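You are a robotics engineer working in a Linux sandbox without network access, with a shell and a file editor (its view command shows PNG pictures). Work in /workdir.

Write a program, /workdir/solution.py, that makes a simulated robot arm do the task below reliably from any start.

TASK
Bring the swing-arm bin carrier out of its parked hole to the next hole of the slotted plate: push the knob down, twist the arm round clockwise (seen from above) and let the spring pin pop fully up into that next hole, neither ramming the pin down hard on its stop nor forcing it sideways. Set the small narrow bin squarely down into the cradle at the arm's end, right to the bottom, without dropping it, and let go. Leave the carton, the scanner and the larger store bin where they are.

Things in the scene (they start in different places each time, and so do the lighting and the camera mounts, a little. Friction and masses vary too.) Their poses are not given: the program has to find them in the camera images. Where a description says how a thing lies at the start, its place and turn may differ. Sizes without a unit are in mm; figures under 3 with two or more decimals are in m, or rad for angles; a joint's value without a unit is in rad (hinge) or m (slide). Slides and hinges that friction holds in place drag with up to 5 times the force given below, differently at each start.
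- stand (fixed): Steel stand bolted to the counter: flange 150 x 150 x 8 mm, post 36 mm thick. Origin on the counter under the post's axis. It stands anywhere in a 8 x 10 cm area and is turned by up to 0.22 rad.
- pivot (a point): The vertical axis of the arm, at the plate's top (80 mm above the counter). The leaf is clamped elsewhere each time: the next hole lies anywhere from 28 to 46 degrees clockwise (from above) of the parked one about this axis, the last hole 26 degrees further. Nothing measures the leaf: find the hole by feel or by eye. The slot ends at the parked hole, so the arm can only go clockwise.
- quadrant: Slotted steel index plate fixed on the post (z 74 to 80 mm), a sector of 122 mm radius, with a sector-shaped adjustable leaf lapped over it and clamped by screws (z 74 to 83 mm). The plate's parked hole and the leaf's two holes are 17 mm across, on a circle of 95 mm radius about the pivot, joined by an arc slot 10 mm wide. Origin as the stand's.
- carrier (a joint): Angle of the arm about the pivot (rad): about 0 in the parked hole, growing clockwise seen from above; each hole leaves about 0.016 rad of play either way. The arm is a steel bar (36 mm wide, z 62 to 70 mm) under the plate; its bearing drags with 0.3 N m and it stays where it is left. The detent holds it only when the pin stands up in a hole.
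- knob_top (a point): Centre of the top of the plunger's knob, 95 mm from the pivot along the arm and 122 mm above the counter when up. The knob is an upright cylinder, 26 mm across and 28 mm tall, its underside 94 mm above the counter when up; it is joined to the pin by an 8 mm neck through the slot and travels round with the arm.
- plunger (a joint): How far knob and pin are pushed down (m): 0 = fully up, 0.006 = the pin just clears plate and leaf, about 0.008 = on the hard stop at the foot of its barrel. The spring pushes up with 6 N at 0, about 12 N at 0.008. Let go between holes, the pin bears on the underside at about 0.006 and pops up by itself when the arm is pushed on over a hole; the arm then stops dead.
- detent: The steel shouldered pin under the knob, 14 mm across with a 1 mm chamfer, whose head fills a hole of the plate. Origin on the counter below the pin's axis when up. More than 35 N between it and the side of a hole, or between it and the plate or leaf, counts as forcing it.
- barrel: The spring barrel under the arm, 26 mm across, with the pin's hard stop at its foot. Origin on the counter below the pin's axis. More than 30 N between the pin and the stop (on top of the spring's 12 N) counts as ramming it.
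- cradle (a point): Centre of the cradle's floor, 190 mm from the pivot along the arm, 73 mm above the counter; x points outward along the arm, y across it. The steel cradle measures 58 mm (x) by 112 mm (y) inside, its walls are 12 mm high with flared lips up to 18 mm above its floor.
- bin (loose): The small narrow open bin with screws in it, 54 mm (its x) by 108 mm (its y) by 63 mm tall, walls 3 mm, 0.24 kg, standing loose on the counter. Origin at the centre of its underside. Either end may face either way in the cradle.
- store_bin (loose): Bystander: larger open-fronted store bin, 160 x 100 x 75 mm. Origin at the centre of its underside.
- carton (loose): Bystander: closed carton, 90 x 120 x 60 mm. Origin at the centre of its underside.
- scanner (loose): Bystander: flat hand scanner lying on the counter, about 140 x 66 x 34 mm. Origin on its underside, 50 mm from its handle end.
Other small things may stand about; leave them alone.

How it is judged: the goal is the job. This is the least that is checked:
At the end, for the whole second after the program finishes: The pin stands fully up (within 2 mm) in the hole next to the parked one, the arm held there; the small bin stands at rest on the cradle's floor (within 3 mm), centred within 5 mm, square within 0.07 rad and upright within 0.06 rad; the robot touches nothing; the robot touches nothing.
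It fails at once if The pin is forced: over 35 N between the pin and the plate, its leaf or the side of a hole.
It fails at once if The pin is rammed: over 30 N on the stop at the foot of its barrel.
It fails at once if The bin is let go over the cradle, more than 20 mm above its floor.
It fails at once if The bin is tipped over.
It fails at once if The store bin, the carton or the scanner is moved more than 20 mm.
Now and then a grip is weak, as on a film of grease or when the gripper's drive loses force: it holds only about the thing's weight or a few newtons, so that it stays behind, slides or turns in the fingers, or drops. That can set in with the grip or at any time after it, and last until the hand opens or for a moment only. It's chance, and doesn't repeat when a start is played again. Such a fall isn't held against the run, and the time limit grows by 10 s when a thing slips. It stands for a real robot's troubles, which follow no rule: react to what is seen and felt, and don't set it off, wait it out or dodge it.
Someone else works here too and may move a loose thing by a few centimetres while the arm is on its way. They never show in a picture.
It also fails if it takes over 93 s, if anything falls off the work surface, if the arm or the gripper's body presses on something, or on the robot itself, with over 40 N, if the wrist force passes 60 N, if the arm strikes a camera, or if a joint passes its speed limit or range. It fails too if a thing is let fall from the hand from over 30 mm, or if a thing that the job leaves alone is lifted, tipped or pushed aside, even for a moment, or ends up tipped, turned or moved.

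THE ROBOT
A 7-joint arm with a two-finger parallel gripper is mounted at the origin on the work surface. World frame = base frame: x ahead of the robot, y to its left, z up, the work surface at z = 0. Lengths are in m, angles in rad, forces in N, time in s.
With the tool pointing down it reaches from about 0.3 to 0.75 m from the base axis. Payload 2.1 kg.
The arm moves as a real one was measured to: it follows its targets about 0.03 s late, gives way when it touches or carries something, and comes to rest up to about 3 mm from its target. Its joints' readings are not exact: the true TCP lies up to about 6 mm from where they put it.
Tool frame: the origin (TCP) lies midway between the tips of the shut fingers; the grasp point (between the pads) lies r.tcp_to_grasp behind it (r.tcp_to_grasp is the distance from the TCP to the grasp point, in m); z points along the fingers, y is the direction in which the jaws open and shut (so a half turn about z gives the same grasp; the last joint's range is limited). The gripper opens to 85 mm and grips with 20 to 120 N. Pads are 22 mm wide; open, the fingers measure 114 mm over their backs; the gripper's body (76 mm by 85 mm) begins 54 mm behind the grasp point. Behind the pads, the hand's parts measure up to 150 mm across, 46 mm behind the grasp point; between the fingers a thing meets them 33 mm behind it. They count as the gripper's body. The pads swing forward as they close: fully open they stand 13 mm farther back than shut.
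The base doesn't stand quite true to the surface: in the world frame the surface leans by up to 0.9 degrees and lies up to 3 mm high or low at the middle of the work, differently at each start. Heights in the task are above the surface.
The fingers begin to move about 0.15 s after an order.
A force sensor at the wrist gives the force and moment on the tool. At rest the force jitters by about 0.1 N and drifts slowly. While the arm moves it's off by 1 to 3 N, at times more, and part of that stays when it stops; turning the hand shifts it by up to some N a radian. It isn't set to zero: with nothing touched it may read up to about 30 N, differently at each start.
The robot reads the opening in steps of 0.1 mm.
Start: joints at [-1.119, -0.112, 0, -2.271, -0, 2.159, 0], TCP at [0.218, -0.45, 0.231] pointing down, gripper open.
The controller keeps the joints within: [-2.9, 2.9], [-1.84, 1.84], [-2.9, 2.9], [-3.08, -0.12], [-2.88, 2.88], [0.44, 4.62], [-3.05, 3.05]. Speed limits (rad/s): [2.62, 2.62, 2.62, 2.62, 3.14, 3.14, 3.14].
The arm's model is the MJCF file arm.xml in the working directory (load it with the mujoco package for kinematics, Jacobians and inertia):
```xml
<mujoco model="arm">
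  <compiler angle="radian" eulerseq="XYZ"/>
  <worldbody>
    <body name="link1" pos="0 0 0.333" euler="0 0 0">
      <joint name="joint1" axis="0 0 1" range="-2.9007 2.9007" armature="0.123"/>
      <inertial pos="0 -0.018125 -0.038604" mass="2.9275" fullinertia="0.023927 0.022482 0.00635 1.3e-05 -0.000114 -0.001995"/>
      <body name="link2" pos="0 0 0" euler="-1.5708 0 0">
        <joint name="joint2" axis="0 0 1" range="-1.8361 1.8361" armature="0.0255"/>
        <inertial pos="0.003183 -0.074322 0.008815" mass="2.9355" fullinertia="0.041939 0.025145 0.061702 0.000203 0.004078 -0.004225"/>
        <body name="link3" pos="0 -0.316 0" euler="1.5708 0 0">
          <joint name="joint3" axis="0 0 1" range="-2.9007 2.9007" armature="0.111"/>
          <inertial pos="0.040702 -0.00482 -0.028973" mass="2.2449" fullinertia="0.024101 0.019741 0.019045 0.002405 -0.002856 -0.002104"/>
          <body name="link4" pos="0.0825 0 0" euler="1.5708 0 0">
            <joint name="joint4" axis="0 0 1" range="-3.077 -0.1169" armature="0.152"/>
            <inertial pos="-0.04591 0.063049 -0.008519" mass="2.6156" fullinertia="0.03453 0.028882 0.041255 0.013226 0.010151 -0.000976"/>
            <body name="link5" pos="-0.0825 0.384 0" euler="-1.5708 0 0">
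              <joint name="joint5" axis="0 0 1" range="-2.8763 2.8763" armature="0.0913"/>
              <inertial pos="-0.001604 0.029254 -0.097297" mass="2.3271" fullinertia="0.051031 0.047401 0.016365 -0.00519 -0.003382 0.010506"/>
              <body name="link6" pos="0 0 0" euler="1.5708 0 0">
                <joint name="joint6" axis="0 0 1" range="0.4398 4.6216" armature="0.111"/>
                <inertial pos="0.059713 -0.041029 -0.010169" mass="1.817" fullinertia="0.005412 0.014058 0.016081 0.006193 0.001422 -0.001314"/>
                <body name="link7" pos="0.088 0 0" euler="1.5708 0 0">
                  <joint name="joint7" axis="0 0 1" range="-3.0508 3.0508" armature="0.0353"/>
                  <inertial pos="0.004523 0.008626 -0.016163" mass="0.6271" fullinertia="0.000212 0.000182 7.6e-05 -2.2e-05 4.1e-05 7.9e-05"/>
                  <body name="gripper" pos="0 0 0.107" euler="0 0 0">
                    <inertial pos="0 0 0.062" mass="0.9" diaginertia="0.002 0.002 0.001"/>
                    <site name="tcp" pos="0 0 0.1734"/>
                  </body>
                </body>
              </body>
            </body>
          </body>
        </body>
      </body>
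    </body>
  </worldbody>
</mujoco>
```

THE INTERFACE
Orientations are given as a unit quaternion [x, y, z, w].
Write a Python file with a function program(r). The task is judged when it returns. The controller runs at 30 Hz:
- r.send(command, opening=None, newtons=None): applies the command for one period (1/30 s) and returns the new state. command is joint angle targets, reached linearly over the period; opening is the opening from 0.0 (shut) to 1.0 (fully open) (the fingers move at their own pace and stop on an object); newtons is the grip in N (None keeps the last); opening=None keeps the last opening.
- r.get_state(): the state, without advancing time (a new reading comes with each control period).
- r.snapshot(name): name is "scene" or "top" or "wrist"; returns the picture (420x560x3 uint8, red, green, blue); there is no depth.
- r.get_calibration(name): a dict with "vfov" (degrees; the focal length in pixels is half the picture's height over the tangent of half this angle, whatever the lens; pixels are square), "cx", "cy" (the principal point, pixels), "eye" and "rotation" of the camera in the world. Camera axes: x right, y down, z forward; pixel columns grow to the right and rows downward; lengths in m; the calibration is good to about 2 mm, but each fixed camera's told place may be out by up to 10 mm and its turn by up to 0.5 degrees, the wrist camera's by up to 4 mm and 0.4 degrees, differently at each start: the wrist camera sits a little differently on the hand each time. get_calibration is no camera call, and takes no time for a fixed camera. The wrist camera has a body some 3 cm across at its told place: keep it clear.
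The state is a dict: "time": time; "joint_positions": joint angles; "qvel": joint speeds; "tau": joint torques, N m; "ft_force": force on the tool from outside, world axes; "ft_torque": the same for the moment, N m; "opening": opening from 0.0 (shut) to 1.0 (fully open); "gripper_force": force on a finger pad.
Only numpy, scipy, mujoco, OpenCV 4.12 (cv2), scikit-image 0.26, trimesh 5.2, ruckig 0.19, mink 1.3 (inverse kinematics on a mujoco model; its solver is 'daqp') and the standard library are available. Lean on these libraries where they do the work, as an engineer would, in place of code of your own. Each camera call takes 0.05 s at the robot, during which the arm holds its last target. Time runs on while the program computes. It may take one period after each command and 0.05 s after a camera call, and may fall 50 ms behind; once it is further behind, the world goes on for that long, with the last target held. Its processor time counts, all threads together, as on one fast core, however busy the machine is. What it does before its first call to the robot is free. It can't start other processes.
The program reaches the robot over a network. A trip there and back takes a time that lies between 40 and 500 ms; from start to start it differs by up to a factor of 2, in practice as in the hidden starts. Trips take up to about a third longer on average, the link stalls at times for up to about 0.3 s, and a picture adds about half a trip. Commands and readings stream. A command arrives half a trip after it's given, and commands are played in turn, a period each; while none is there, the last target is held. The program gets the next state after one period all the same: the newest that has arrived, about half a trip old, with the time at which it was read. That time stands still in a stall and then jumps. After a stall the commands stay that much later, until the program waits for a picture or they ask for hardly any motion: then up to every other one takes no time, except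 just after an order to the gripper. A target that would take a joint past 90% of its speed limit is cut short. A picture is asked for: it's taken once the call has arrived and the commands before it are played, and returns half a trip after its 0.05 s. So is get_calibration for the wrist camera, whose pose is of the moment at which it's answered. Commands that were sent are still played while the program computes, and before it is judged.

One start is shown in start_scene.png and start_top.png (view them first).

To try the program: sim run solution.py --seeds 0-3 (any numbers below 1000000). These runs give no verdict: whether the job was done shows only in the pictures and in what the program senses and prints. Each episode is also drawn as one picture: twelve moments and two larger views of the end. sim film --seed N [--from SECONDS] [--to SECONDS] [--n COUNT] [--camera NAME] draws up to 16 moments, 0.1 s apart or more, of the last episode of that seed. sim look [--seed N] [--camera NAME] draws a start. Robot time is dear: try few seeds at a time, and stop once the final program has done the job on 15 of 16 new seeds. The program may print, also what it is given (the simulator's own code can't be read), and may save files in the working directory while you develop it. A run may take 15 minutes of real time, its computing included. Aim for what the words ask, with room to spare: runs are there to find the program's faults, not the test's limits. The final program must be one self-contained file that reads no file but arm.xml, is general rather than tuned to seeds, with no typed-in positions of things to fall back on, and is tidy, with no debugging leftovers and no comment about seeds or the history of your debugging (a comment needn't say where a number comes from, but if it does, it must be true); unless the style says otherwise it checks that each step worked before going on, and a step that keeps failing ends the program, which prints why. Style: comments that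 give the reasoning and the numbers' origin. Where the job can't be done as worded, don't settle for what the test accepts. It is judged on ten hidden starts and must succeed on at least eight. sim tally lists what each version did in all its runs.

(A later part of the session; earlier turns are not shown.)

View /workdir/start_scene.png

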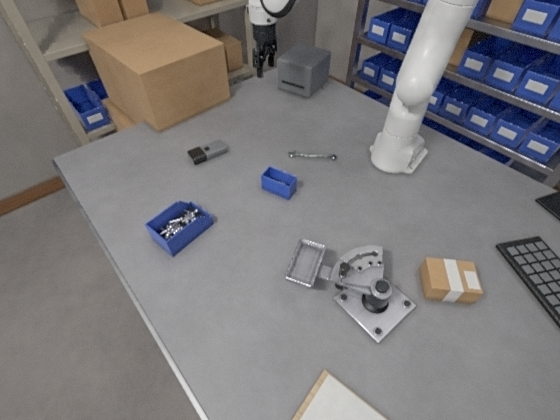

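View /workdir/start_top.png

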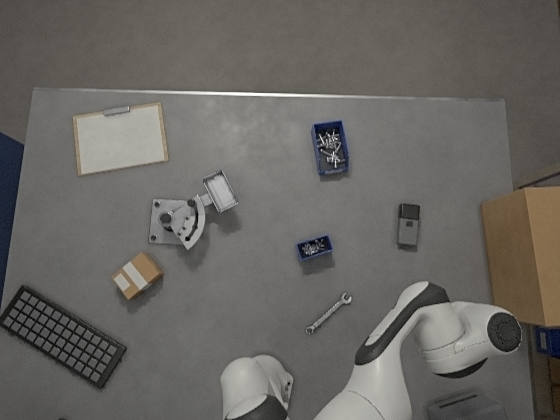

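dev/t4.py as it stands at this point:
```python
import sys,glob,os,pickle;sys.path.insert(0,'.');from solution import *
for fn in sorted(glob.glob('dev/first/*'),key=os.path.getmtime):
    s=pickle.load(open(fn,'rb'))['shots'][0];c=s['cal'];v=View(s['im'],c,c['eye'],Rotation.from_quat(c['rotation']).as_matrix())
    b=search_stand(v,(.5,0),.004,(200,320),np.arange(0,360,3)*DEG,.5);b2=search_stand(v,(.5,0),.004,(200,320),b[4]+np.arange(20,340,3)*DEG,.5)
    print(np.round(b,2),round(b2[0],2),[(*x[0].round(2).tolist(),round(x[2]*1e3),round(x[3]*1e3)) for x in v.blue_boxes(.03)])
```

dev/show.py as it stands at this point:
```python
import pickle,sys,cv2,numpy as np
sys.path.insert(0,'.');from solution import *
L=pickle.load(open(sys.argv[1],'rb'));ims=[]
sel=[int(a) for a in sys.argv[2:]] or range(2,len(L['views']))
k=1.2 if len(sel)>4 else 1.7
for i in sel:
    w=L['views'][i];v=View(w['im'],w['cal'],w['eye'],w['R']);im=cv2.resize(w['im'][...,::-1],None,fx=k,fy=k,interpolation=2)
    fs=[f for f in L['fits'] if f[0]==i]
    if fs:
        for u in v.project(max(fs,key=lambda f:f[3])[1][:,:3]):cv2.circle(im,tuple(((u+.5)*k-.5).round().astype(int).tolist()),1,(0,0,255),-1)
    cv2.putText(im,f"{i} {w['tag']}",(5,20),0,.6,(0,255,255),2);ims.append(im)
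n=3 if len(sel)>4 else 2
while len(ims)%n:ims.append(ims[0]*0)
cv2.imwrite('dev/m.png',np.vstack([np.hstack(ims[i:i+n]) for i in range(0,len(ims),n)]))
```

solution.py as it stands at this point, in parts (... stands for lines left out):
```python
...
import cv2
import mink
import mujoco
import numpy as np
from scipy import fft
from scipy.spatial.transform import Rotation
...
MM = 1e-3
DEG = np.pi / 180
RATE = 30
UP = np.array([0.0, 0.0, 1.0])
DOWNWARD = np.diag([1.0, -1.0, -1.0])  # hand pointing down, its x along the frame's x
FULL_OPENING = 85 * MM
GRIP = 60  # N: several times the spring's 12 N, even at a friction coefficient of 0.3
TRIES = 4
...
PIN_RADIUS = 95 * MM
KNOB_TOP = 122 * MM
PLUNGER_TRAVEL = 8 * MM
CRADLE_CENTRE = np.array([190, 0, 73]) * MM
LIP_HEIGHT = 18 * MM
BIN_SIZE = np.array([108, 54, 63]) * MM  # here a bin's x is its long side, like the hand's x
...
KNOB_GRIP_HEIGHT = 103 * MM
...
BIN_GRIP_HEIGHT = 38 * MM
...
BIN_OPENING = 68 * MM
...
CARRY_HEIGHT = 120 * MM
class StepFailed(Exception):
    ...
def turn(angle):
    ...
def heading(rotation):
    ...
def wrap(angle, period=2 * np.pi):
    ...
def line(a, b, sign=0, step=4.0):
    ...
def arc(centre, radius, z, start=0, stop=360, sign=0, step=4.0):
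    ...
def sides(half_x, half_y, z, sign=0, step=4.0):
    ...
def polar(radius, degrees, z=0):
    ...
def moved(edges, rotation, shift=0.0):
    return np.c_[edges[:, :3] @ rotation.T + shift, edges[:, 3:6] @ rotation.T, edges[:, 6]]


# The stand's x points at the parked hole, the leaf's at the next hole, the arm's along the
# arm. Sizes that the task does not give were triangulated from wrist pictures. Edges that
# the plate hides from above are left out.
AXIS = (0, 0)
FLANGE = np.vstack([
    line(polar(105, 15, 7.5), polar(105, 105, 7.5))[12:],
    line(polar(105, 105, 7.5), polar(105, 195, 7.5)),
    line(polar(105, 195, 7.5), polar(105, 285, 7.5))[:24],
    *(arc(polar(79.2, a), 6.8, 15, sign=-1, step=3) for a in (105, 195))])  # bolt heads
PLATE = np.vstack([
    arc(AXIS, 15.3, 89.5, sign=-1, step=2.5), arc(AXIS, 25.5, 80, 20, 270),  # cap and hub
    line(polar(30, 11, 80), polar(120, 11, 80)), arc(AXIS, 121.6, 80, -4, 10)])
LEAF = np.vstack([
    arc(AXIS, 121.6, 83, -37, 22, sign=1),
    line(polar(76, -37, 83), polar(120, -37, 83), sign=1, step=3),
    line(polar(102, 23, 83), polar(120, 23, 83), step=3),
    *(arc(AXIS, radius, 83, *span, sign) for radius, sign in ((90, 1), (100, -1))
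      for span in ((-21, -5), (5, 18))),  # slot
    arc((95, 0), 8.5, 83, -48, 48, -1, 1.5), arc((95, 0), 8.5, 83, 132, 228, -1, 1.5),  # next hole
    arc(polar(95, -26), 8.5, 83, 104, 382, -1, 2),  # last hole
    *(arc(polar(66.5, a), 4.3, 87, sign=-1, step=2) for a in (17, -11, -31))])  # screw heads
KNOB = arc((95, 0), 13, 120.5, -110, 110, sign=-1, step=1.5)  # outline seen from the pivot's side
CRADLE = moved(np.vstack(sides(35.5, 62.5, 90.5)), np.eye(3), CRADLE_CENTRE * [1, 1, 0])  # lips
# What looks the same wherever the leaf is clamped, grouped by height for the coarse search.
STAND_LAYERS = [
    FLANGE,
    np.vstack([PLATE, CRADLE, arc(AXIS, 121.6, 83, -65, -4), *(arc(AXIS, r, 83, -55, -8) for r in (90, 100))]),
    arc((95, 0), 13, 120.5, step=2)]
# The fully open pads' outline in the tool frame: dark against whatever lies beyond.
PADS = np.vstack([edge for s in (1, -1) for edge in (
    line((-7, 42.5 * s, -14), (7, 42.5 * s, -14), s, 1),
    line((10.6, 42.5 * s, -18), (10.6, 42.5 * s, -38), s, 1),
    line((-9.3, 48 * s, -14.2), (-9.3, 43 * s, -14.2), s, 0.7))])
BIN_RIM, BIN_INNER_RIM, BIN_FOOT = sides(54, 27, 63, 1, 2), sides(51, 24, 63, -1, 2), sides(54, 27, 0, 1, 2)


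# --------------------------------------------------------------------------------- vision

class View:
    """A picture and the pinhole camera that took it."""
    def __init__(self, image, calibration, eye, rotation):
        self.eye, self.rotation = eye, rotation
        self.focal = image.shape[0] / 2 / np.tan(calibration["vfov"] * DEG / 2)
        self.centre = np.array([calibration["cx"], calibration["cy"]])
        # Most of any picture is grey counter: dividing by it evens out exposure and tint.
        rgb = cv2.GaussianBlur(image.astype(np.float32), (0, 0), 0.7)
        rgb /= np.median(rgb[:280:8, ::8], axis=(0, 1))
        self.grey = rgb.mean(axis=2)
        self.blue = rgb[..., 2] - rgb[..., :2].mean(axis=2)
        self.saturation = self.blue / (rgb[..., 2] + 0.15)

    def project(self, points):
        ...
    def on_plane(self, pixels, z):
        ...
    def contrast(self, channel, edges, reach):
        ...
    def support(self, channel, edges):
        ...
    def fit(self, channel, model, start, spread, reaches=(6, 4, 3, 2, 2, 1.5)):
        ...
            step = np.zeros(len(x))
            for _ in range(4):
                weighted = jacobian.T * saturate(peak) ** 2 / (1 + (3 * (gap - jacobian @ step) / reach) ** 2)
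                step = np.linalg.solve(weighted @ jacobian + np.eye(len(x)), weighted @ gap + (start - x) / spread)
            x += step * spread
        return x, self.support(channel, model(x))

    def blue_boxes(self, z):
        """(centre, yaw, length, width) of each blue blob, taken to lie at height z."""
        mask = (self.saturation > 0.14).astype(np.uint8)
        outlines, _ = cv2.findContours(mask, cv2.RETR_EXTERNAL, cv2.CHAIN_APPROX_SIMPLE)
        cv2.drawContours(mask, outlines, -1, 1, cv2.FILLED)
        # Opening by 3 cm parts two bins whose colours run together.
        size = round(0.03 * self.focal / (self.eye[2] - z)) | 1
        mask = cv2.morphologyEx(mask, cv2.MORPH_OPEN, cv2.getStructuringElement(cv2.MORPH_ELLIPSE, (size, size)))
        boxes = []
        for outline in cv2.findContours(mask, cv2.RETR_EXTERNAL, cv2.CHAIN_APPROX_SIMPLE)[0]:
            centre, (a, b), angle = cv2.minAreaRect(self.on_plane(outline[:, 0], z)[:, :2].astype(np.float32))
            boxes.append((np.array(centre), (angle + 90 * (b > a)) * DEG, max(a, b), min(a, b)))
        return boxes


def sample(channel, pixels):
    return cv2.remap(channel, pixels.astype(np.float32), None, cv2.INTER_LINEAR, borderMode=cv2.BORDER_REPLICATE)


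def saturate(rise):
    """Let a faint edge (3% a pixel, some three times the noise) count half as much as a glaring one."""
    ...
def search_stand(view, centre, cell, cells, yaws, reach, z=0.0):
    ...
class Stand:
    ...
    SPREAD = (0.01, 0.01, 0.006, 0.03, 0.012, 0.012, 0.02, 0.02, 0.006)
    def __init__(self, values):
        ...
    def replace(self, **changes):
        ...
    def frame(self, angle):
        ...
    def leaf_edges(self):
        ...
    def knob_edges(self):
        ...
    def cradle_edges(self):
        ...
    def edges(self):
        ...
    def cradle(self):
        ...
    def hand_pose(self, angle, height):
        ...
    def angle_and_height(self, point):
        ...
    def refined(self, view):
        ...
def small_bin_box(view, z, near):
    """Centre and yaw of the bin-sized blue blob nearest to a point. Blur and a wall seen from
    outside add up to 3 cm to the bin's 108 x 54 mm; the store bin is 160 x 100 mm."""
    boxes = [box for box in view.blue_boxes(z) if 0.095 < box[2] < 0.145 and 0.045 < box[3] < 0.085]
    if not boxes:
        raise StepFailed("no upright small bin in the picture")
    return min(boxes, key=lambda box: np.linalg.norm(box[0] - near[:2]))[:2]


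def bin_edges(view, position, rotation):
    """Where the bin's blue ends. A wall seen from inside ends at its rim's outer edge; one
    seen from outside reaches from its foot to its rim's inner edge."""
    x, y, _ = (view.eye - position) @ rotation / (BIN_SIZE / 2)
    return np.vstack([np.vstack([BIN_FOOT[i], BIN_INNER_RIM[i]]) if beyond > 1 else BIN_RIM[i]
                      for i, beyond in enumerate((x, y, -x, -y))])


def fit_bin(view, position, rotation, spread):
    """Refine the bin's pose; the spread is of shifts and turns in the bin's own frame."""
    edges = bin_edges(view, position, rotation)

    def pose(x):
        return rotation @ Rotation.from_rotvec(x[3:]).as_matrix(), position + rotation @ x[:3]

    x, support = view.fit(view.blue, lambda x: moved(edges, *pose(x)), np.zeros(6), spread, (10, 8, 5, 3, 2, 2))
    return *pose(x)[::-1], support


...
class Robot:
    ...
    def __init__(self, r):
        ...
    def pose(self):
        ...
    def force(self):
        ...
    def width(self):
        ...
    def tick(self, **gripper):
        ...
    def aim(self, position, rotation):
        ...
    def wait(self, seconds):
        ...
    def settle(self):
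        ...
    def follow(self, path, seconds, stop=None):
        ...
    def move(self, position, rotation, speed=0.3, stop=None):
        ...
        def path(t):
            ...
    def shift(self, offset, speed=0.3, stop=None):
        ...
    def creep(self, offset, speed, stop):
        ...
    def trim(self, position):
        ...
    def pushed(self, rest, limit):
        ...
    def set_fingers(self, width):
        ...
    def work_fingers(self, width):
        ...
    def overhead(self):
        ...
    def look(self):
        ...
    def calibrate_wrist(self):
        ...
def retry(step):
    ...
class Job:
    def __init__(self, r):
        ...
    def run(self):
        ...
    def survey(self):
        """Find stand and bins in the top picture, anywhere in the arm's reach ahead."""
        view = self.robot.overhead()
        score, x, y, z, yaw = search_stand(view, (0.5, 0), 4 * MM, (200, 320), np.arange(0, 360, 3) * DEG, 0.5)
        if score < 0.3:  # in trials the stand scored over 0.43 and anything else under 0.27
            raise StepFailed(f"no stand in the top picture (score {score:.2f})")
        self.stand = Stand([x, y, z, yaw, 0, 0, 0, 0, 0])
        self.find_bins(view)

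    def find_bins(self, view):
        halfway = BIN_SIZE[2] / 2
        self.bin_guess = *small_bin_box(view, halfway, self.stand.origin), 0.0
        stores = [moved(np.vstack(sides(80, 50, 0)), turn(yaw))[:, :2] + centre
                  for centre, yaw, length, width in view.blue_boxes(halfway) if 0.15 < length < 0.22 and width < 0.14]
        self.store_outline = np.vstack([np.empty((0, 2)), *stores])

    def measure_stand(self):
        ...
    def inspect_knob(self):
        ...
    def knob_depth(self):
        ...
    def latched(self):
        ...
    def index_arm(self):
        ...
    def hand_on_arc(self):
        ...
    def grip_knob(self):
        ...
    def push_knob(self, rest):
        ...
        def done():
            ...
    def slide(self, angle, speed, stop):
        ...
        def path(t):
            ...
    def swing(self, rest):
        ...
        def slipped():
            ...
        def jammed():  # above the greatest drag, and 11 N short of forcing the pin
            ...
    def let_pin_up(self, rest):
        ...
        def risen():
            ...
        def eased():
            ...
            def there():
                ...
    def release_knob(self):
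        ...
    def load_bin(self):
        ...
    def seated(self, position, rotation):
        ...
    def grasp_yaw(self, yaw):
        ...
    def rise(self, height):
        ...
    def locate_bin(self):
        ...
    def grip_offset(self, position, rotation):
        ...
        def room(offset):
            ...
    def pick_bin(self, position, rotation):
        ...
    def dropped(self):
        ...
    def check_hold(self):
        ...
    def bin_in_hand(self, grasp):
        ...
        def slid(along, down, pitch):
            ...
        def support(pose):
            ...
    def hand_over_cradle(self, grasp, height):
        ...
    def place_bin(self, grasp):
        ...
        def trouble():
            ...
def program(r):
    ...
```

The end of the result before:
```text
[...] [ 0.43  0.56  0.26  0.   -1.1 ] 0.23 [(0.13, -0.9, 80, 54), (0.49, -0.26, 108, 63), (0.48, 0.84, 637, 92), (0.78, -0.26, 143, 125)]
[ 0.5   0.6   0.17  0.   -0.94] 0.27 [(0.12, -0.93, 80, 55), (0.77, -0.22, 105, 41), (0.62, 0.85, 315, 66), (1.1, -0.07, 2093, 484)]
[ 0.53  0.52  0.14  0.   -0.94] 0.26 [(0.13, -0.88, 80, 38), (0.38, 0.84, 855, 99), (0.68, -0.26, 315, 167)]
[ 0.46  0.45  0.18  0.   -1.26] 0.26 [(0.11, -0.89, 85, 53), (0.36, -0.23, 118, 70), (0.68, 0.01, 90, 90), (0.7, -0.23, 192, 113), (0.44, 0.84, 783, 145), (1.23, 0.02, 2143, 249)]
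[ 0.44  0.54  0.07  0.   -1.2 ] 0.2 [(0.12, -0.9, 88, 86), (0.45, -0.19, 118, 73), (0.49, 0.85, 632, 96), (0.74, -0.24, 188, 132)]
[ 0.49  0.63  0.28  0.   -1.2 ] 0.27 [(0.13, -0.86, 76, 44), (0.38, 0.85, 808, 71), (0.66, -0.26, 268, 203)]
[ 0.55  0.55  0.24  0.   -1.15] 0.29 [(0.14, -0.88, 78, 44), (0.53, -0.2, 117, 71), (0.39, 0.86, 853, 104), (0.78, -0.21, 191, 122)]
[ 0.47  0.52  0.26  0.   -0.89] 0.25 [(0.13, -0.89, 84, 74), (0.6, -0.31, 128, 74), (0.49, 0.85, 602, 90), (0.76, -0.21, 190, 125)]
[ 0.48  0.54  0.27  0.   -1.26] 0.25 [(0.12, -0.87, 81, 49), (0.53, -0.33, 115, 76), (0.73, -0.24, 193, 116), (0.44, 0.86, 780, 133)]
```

```bash
cd /workdir && cat > dev/t5.py <<'E'
import sys,glob,os,pickle;sys.path.insert(0,'.');from solution import *
ims=[]
for i,fn in enumerate(sorted(glob.glob('dev/first/*'),key=os.path.getmtime)):
    if i not in (7,8,9,12):continue
    s=pickle.load(open(fn,'rb'))['shots'][0];c=s['cal'];v=View(s['im'],c,c['eye'],Rotation.from_quat(c['rotation']).as_matrix())
    o=cv2.applyColorMap(np.clip(v.saturation*500,0,255).astype('u1'),cv2.COLORMAP_JET);print(np.median(v.saturation[150:300,100:400]))
    ims.append(cv2.resize(o[80:290,270:430],None,fx=3,fy=3,interpolation=0))
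cv2.imwrite('dev/m.png',np.hstack(ims))
E
python dev/t5.py
```

View /workdir/dev/m.png

```text
0.026288053
-0.10844382
0.0825592
0.042492673
```

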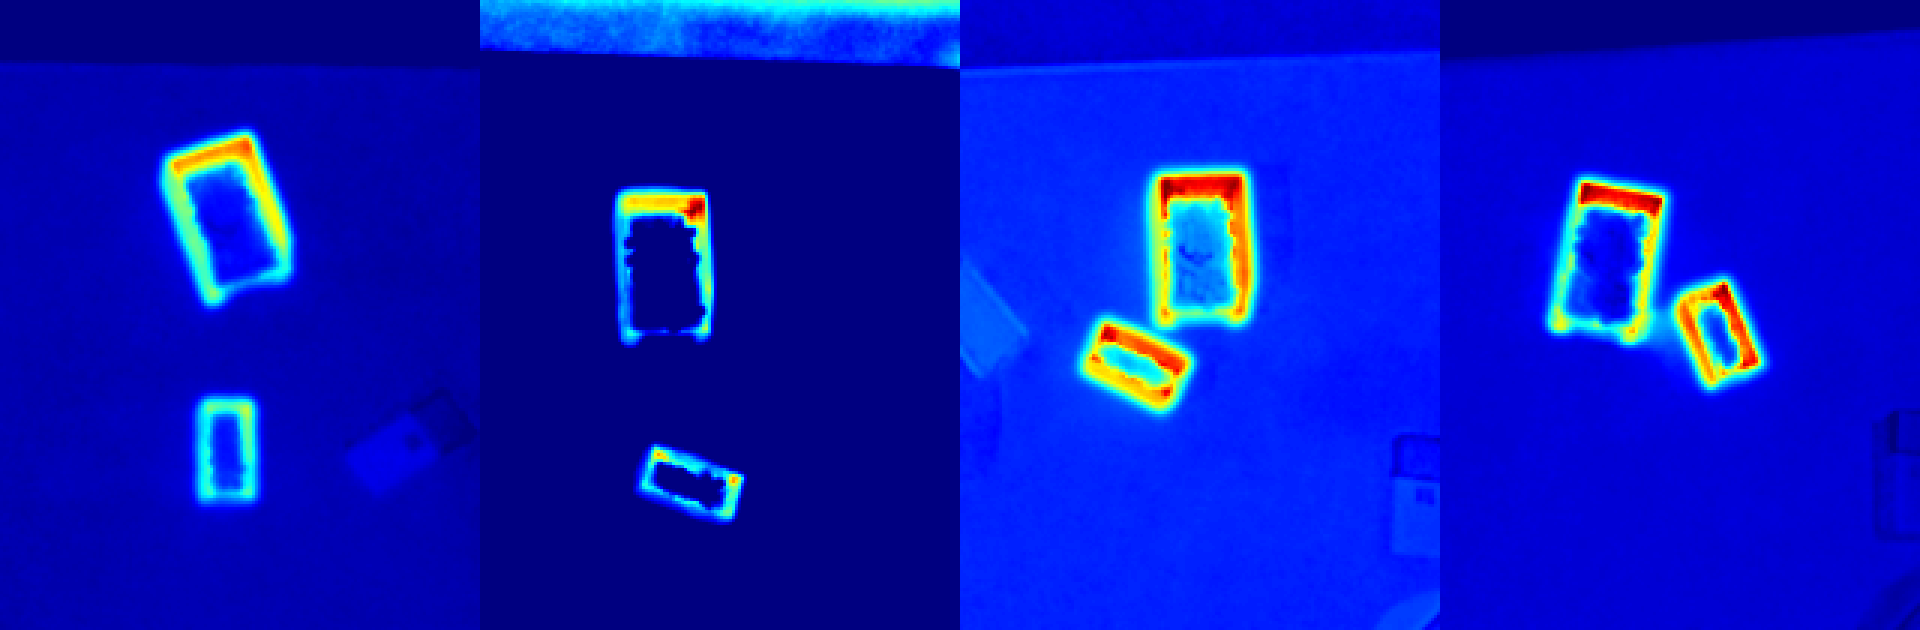

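```bash
cd /workdir && python - <<'E'
s=open('solution.py').read()
s=s.replace('''        # Most of any picture is grey counter: dividing by it evens out exposure and tint.
        rgb = cv2.GaussianBlur(image.astype(np.float32), (0, 0), 0.7)
        rgb /= np.median(rgb[:280:8, ::8], axis=(0, 1))
''','''        # A picture's middle band is mostly grey counter: dividing by it evens out exposure and tint.
        rgb = cv2.GaussianBlur(image.astype(np.float32) + 1, (0, 0), 0.7)
        band = rgb[120:280:8, ::8].reshape(-1, 3)
        level = band.mean(axis=1, keepdims=True)
        rgb /= np.median(band / level, axis=0) * np.median(level)
''')
a=s.index('    def blue_boxes');b=s.index('def sample(')
s=s[:a]+'''    def blue_boxes(self, z, lengths, widths):
        """(centre, yaw) of the blue blobs of a given size, taken to lie at height z.

        A low threshold runs neighbouring bins together and a high one breaks a pale rim,
        so thresholds are tried from the middle outwards until one gives such a blob.
        """
        for threshold in (0.14, 0.18, 0.1, 0.23, 0.07):
            boxes = []
            mask = (self.saturation > threshold).astype(np.uint8)
            for outline in cv2.findContours(mask, cv2.RETR_LIST, cv2.CHAIN_APPROX_SIMPLE)[0]:
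                if cv2.contourArea(outline, oriented=True) > -100:  # specks, and holes (positive)
                    continue
                centre, (a, b), angle = cv2.minAreaRect(self.on_plane(outline[:, 0], z)[:, :2].astype(np.float32))
                if lengths[0] < max(a, b) < lengths[1] and widths[0] < min(a, b) < widths[1]:
                    boxes.append((np.array(centre), (angle + 90 * (b > a)) * DEG))
            if boxes:
                break
        return boxes


'''+s[b:]
s=s.replace('''[box for box in view.blue_boxes(z) if 0.095 < box[2] < 0.145 and 0.045 < box[3] < 0.085]''','view.blue_boxes(z, (0.095, 0.145), (0.045, 0.085))').replace("near[:2]))[:2]","near[:2]))")
s=s.replace('''for centre, yaw, length, width in view.blue_boxes(halfway) if 0.15 < length < 0.22 and width < 0.14]''','''for centre, yaw in view.blue_boxes(halfway, (0.15, 0.22), (0.09, 0.145))]''')
s=s.replace("in trials the stand scored over 0.43 and anything else under 0.27","in trials the stand scored over 0.4 and anything else under 0.3").replace("score < 0.3:","score < 0.33:")
open('solution.py','w').write(s)
s=open('dev/t4.py').read()
s=s[:s.index('[(*x[0]')]+"[np.r_[x[0],x[1]].round(2) for x in v.blue_boxes(.03,(.095,.145),(.045,.085))],[np.r_[x[0],x[1]].round(2) for x in v.blue_boxes(.03,(.15,.22),(.09,.145))])\n"
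open('dev/t4.py','w').write(s)
E
python dev/t4.py; cat > dev/go.sh <<'E'
cd /workdir; cat solution.py dev/hook.py $2 > dev/dbg.py; sim run dev/dbg.py --seeds $1
E
sh dev/go.sh 2
```

```text
[ 0.48  0.45  0.2   0.   -0.99] 0.26 [array([ 0.36, -0.25,  0.28]), array([ 0.73, -0.18,  0.29])] [array([ 0.76, -0.24,  3.13])]
[ 0.48  0.48  0.1   0.   -1.26] 0.21 [array([ 0.45, -0.26,  2.5 ])] [array([ 0.77, -0.23,  0.18])]
[ 0.43  0.64  0.21  0.   -1.26] 0.23 [array([ 0.62, -0.12,  0.38])] [array([ 0.74, -0.27,  0.08])]
[ 0.46  0.56  0.14  0.   -0.84] 0.25 [array([ 0.53, -0.31,  1.96])] [array([ 0.77, -0.23,  0.1 ])]
[ 0.43  0.59  0.15  0.   -1.15] 0.22 [array([ 0.57, -0.22,  2.5 ])] [array([ 0.76, -0.26,  0.3 ])]
[ 0.43  0.54  0.2   0.   -1.26] 0.21 [array([ 0.51, -0.18,  0.85])] [array([ 0.78, -0.24,  0.2 ])]
[ 0.5   0.59  0.23  0.   -1.15] 0.27 [array([ 0.41, -0.12,  2.54])] [array([ 0.71, -0.27,  2.82])]
[ 0.43  0.56  0.26  0.   -1.1 ] 0.23 [array([ 0.49, -0.26,  3.12])] [array([ 0.76, -0.27,  0.32])]
[ 0.48  0.6   0.17  0.   -0.94] 0.25 [array([ 0.45, -0.25,  1.21])] [array([ 0.7 , -0.22,  0.05])]
[ 0.51  0.52  0.14  0.   -0.94] 0.25 [array([ 0.59, -0.19,  1.05])] [array([ 0.72, -0.28,  3.1 ])]
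[ 0.43  0.45  0.18  0.   -1.26] 0.24 [array([ 0.36, -0.23,  0.94])] [array([ 0.7 , -0.23,  2.9 ])]
[ 0.42  0.54  0.07  0.   -1.2 ] 0.19 [array([ 0.45, -0.19,  1.09])] [array([ 0.74, -0.24,  0.28])]
[ 0.47  0.63  0.28  0.   -1.2 ] 0.26 [array([ 0.59, -0.31,  0.29])] [array([ 0.69, -0.2 ,  2.88])]
[ 0.54  0.55  0.24  0.   -1.15] 0.28 [array([ 0.53, -0.2 ,  3.1 ])] [array([ 0.78, -0.21,  3.11])]
[ 0.46  0.52  0.26  0.   -0.89] 0.24 [array([ 0.6 , -0.31,  1.79])] [array([ 0.76, -0.21,  0.33])]
[ 0.47  0.54  0.27  0.   -1.26] 0.24 [array([ 0.53, -0.33,  0.8 ])] [array([ 0.73, -0.24,  3.05])]
seed 2: ran (36.31 s, 0.31 s of it while the program computed)
  peaks (forces smoothed over 0.04 s; joint_speed as a share of its limit): {'wrist_N': 19.91, 'joint_speed': 0.8}; upsets: ['bin was moved 19 mm at 18.0 s']
  printed:
      0.0-  0.0 survey 
       fit [ 2.  -0.9 -0.1] [0.  0.  0.1] q 0.87
       stand [ 4.67e+02  9.39e+01 -1.00e-01] [-6.997e+01  1.900e-01  1.000e-02  3.939e+01  2.200e-01] 1.1 q 0.83
      0.0-  3.2 measure_stand 
       stand [466.8  94.1  -0.5] [-69.67   0.3   -0.07  39.74   0.39] 0.8 q 0.74
      3.2-  4.7 inspect_knob 
      4.7-  6.8 grip_knob left 64.6 h 103.5
      6.8-  8.9 push_knob left 64.6 h 95.2 Fz 16.9 maxz 16.9 maxxy 5.4
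      8.9- 13.0 swing left -0.2 h 94.9 Fz 19.4 maxz 20.0 maxxy 5.5
     13.0- 14.7 let_pin_up left -0.5 h 100.3 Fz 6.9 maxz 19.6 maxxy 2.9
     14.7- 15.9 release_knob 
       stand [466.5  94.7  -0.7] [-69.75   0.7    0.31  39.94  40.18] 0.8 q 0.65
     15.9- 16.7 inspect_knob 
       fit [ 0.1  0.1 -0.6] [ 0.   0.  -0.2] q 0.77
     16.7- 19.4 locate_bin 
     19.4- 19.4 seated [159.  110.3 -69.2][ -0.5  -0.6 -16.7]
     19.4- 19.4 grip_offset 0.0
       fit [-0.3  0.9 -1.2] [0.1 0.3 0.1] q 0.73
       fit [-0.   0.  -0.2] [-0.   0.1  0. ] q 0.59
       fit [ 0.2  0.2 -0.3] [-0.   0.2  0.1] q 0.56
     24.8- 25.1 bin_in_hand grasp [-0.3 -0.2 38.9] pitch -0.2 rel [157.7 109.5 -61.5]
     19.4- 25.1 pick_bin 
       fit [-0.  0.  0.] [ 0.   0.1 -0. ] q 0.58
     27.5- 27.7 bin_in_hand grasp [-0.4 -0.2 38.9] pitch -0.4 rel [ 1.  -1.6 44.9]
       fit [-2.7  0.1 -0.8] [0.  2.1 0.2] q 0.60
     32.0- 32.3 bin_in_hand grasp [-3.1 -0.3 39.7] pitch -2.5 rel [ 0.1 -2.3  0.2]
     25.1- 32.9 place_bin 
       fit [-3.   0.7  0.9] [ 0.8 -0.  -0.3] q 0.63
     32.9- 34.9 locate_bin 
     34.9- 34.9 seated [0.2 0.4 2.8][ 0.2 -0.6  0. ]
    Done: the pin is up in the next hole and the bin stands in the cradle.
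    dev/runs/28549.pkl
seed 2 drawn, picture: /workdir/pics/film_36_2.png
1 run
```

```bash
cd /workdir && python dev/show.py dev/runs/28549.pkl
```

View /workdir/dev/m.png

View /workdir/pics/film_36_2.png

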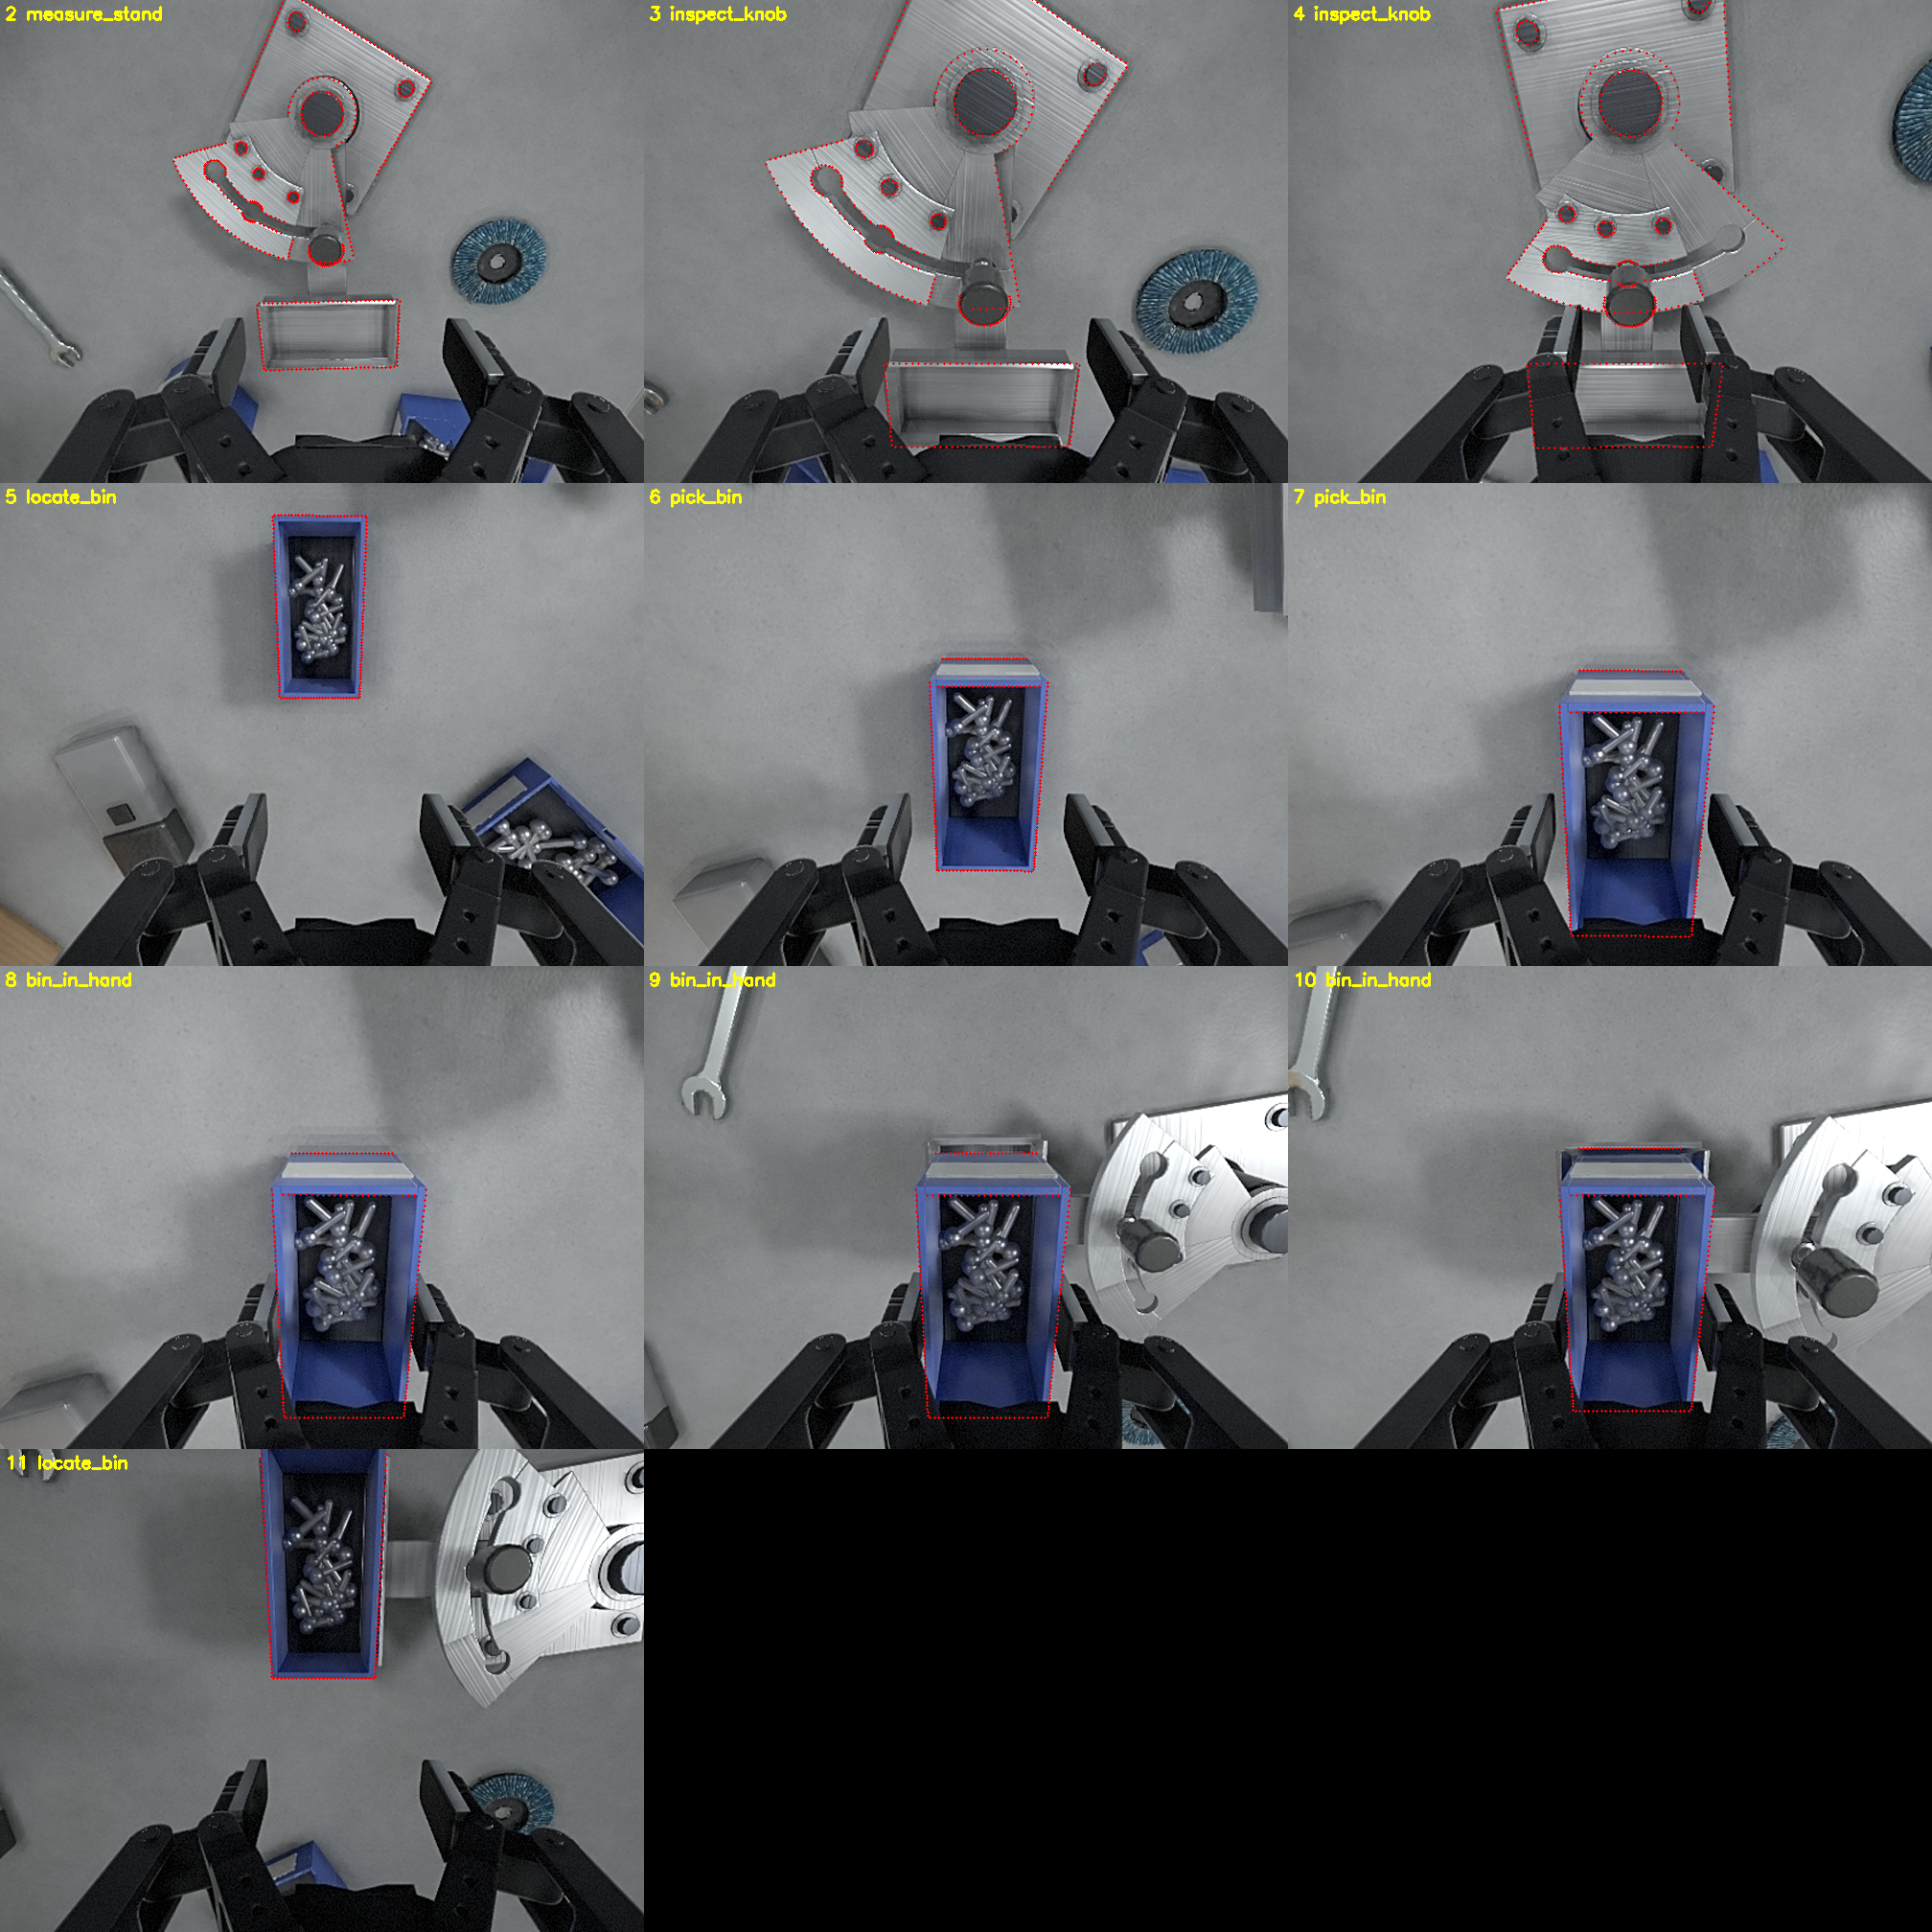

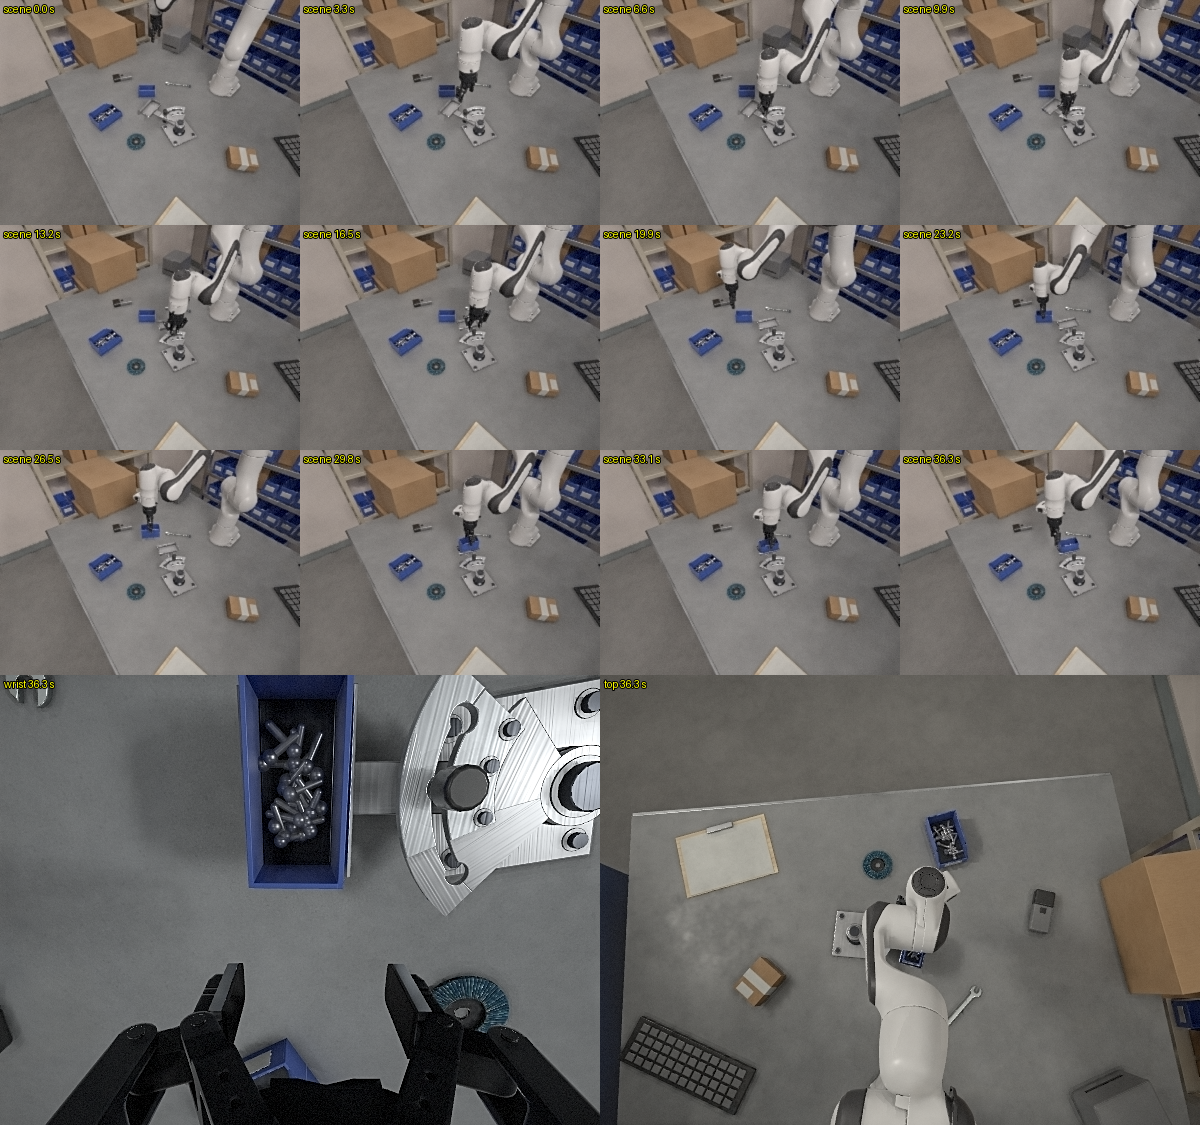

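```bash
cd /workdir && python - <<'E'
s=open('solution.py').read()
def rep(a,b):
    global s
    assert s.count(a)==1,a
    s=s.replace(a,b)
rep("BIN_RIM, BIN_INNER_RIM, BIN_FOOT = sides(54, 27, 63, 1, 2), sides(51, 24, 63, -1, 2), sides(54, 27, 0, 1, 2)","BIN_RIM, BIN_INNER_RIM = sides(54, 27, 63, 1, 2), sides(51, 24, 63, -1, 2)")
a=s.index('    """Where the bin\'s blue ends');b=s.index('def fit_bin')
s=s[:a]+'''    """Where the rim's blue ends: at its outer edge, or at its inner edge for a wall that is seen
    from outside. The foot is no use, as the steel cradle mirrors it."""
    x, y, _ = (view.eye - position) @ rotation / (BIN_SIZE / 2)
    return np.vstack([(BIN_INNER_RIM if beyond > 1 else BIN_RIM)[i] for i, beyond in enumerate((x, y, -x, -y))])


'''+s[b:]
open('solution.py','w').write(s)
E
cat > dev/t6.py <<'E'
import sys,glob,os,pickle;sys.path.insert(0,'.');from solution import *
s=pickle.load(open(sorted(glob.glob('dev/first/*'),key=os.path.getmtime)[0],'rb'))['shots'][0];c=s['cal'];v=View(s['im'],c,c['eye'],Rotation.from_quat(c['rotation']).as_matrix())
for th in (.14,.18):
  for o in cv2.findContours((v.saturation>th).astype('u1'),cv2.RETR_LIST,cv2.CHAIN_APPROX_SIMPLE)[0]:
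    if abs(cv2.contourArea(o))>100:print(th,cv2.contourArea(o,oriented=True),cv2.minAreaRect(v.on_plane(o[:,0],.03)[:,:2].astype('f4')))
print(v.blue_boxes(.03,(.095,.145),(.045,.085)))
L=pickle.load(open('dev/runs/28549.pkl','rb'))
w=L['views'][8];v=View(w['im'],w['cal'],w['eye'],w['R']);R0=None
for i,tag in ((8,0),(9,0),(10,0)):
    w=L['views'][i];v=View(w['im'],w['cal'],w['eye'],w['R'])
    if R0 is None:
        P=[l for l in L['log'] if l[0]=='pick_bin'][-1][2];me,mR=(w['eye']-P[0])@P[1],P[1].T@w['R'];R0=1
    R=w['R']@mR.T;p=w['eye']-R@me
    pos,rot,q=fit_bin(v,p+R@[-.0003,0,.0385],R@DOWNWARD,(0.005, 0.001, 0.005, 0.003, 0.05, 0.005))
    print(((pos-p)@R*1e3).round(1),(Rotation.from_matrix(R.T@rot@DOWNWARD).as_rotvec()/DEG).round(1),q)
E
python dev/t6.py
```

```text
0.14 -101.5 ((0.1300559639930725, -0.8853408694267273), (0.034276630729436874, 0.0742805078625679), 83.38142395019531)
0.14 235.5 ((0.3664628565311432, -0.25302207469940186), (0.09084785729646683, 0.038612376898527145), 18.25984764099121)
0.14 -639.5 ((0.36478087306022644, -0.25382867455482483), (0.1128041073679924, 0.06771940737962723), 15.835769653320312)
0.14 -101.0 ((0.7267467975616455, -0.18489429354667664), (0.11459463834762573, 0.050782326608896255), 16.33973503112793)
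0.14 -6068.5 ((0.34872928261756897, 0.834820032119751), (0.9704062342643738, 0.13921640813350677), 9.591218948364258)
0.14 -527.0 ((0.7584929466247559, -0.2409173846244812), (0.10195665061473846, 0.1933121681213379), 89.07621765136719)
0.18 271.0 ((0.36564013361930847, -0.25225359201431274), (0.09570906311273575, 0.0413769967854023), 16.503284454345703)
0.18 -543.0 ((0.36564257740974426, -0.25452524423599243), (0.10733426362276077, 0.06135144829750061), 16.44115447998047)
0.18 -5937.0 ((0.3470562696456909, 0.8345752954483032), (0.9661569595336914, 0.13914145529270172), 9.591217994689941)
0.18 -412.5 ((0.7599264979362488, -0.24261927604675293), (0.09859947115182877, 0.18910649418830872), 89.07621765136719)
[(array([ 0.36478087, -0.25382867]), 0.2763863200378404), (array([ 0.7267468 , -0.18489429]), 0.2851821751966405)]
[-4.8 -0.3 40.5] [ 0.  -3.8 -0.2] 0.6469651650471102
[-4.7 -0.3 40.4] [ 0.  -3.8 -0.2] 0.6645513055230516
[-4.6 -0.3 40.4] [ 0.  -3.6 -0.2] 0.6587812279494877
```

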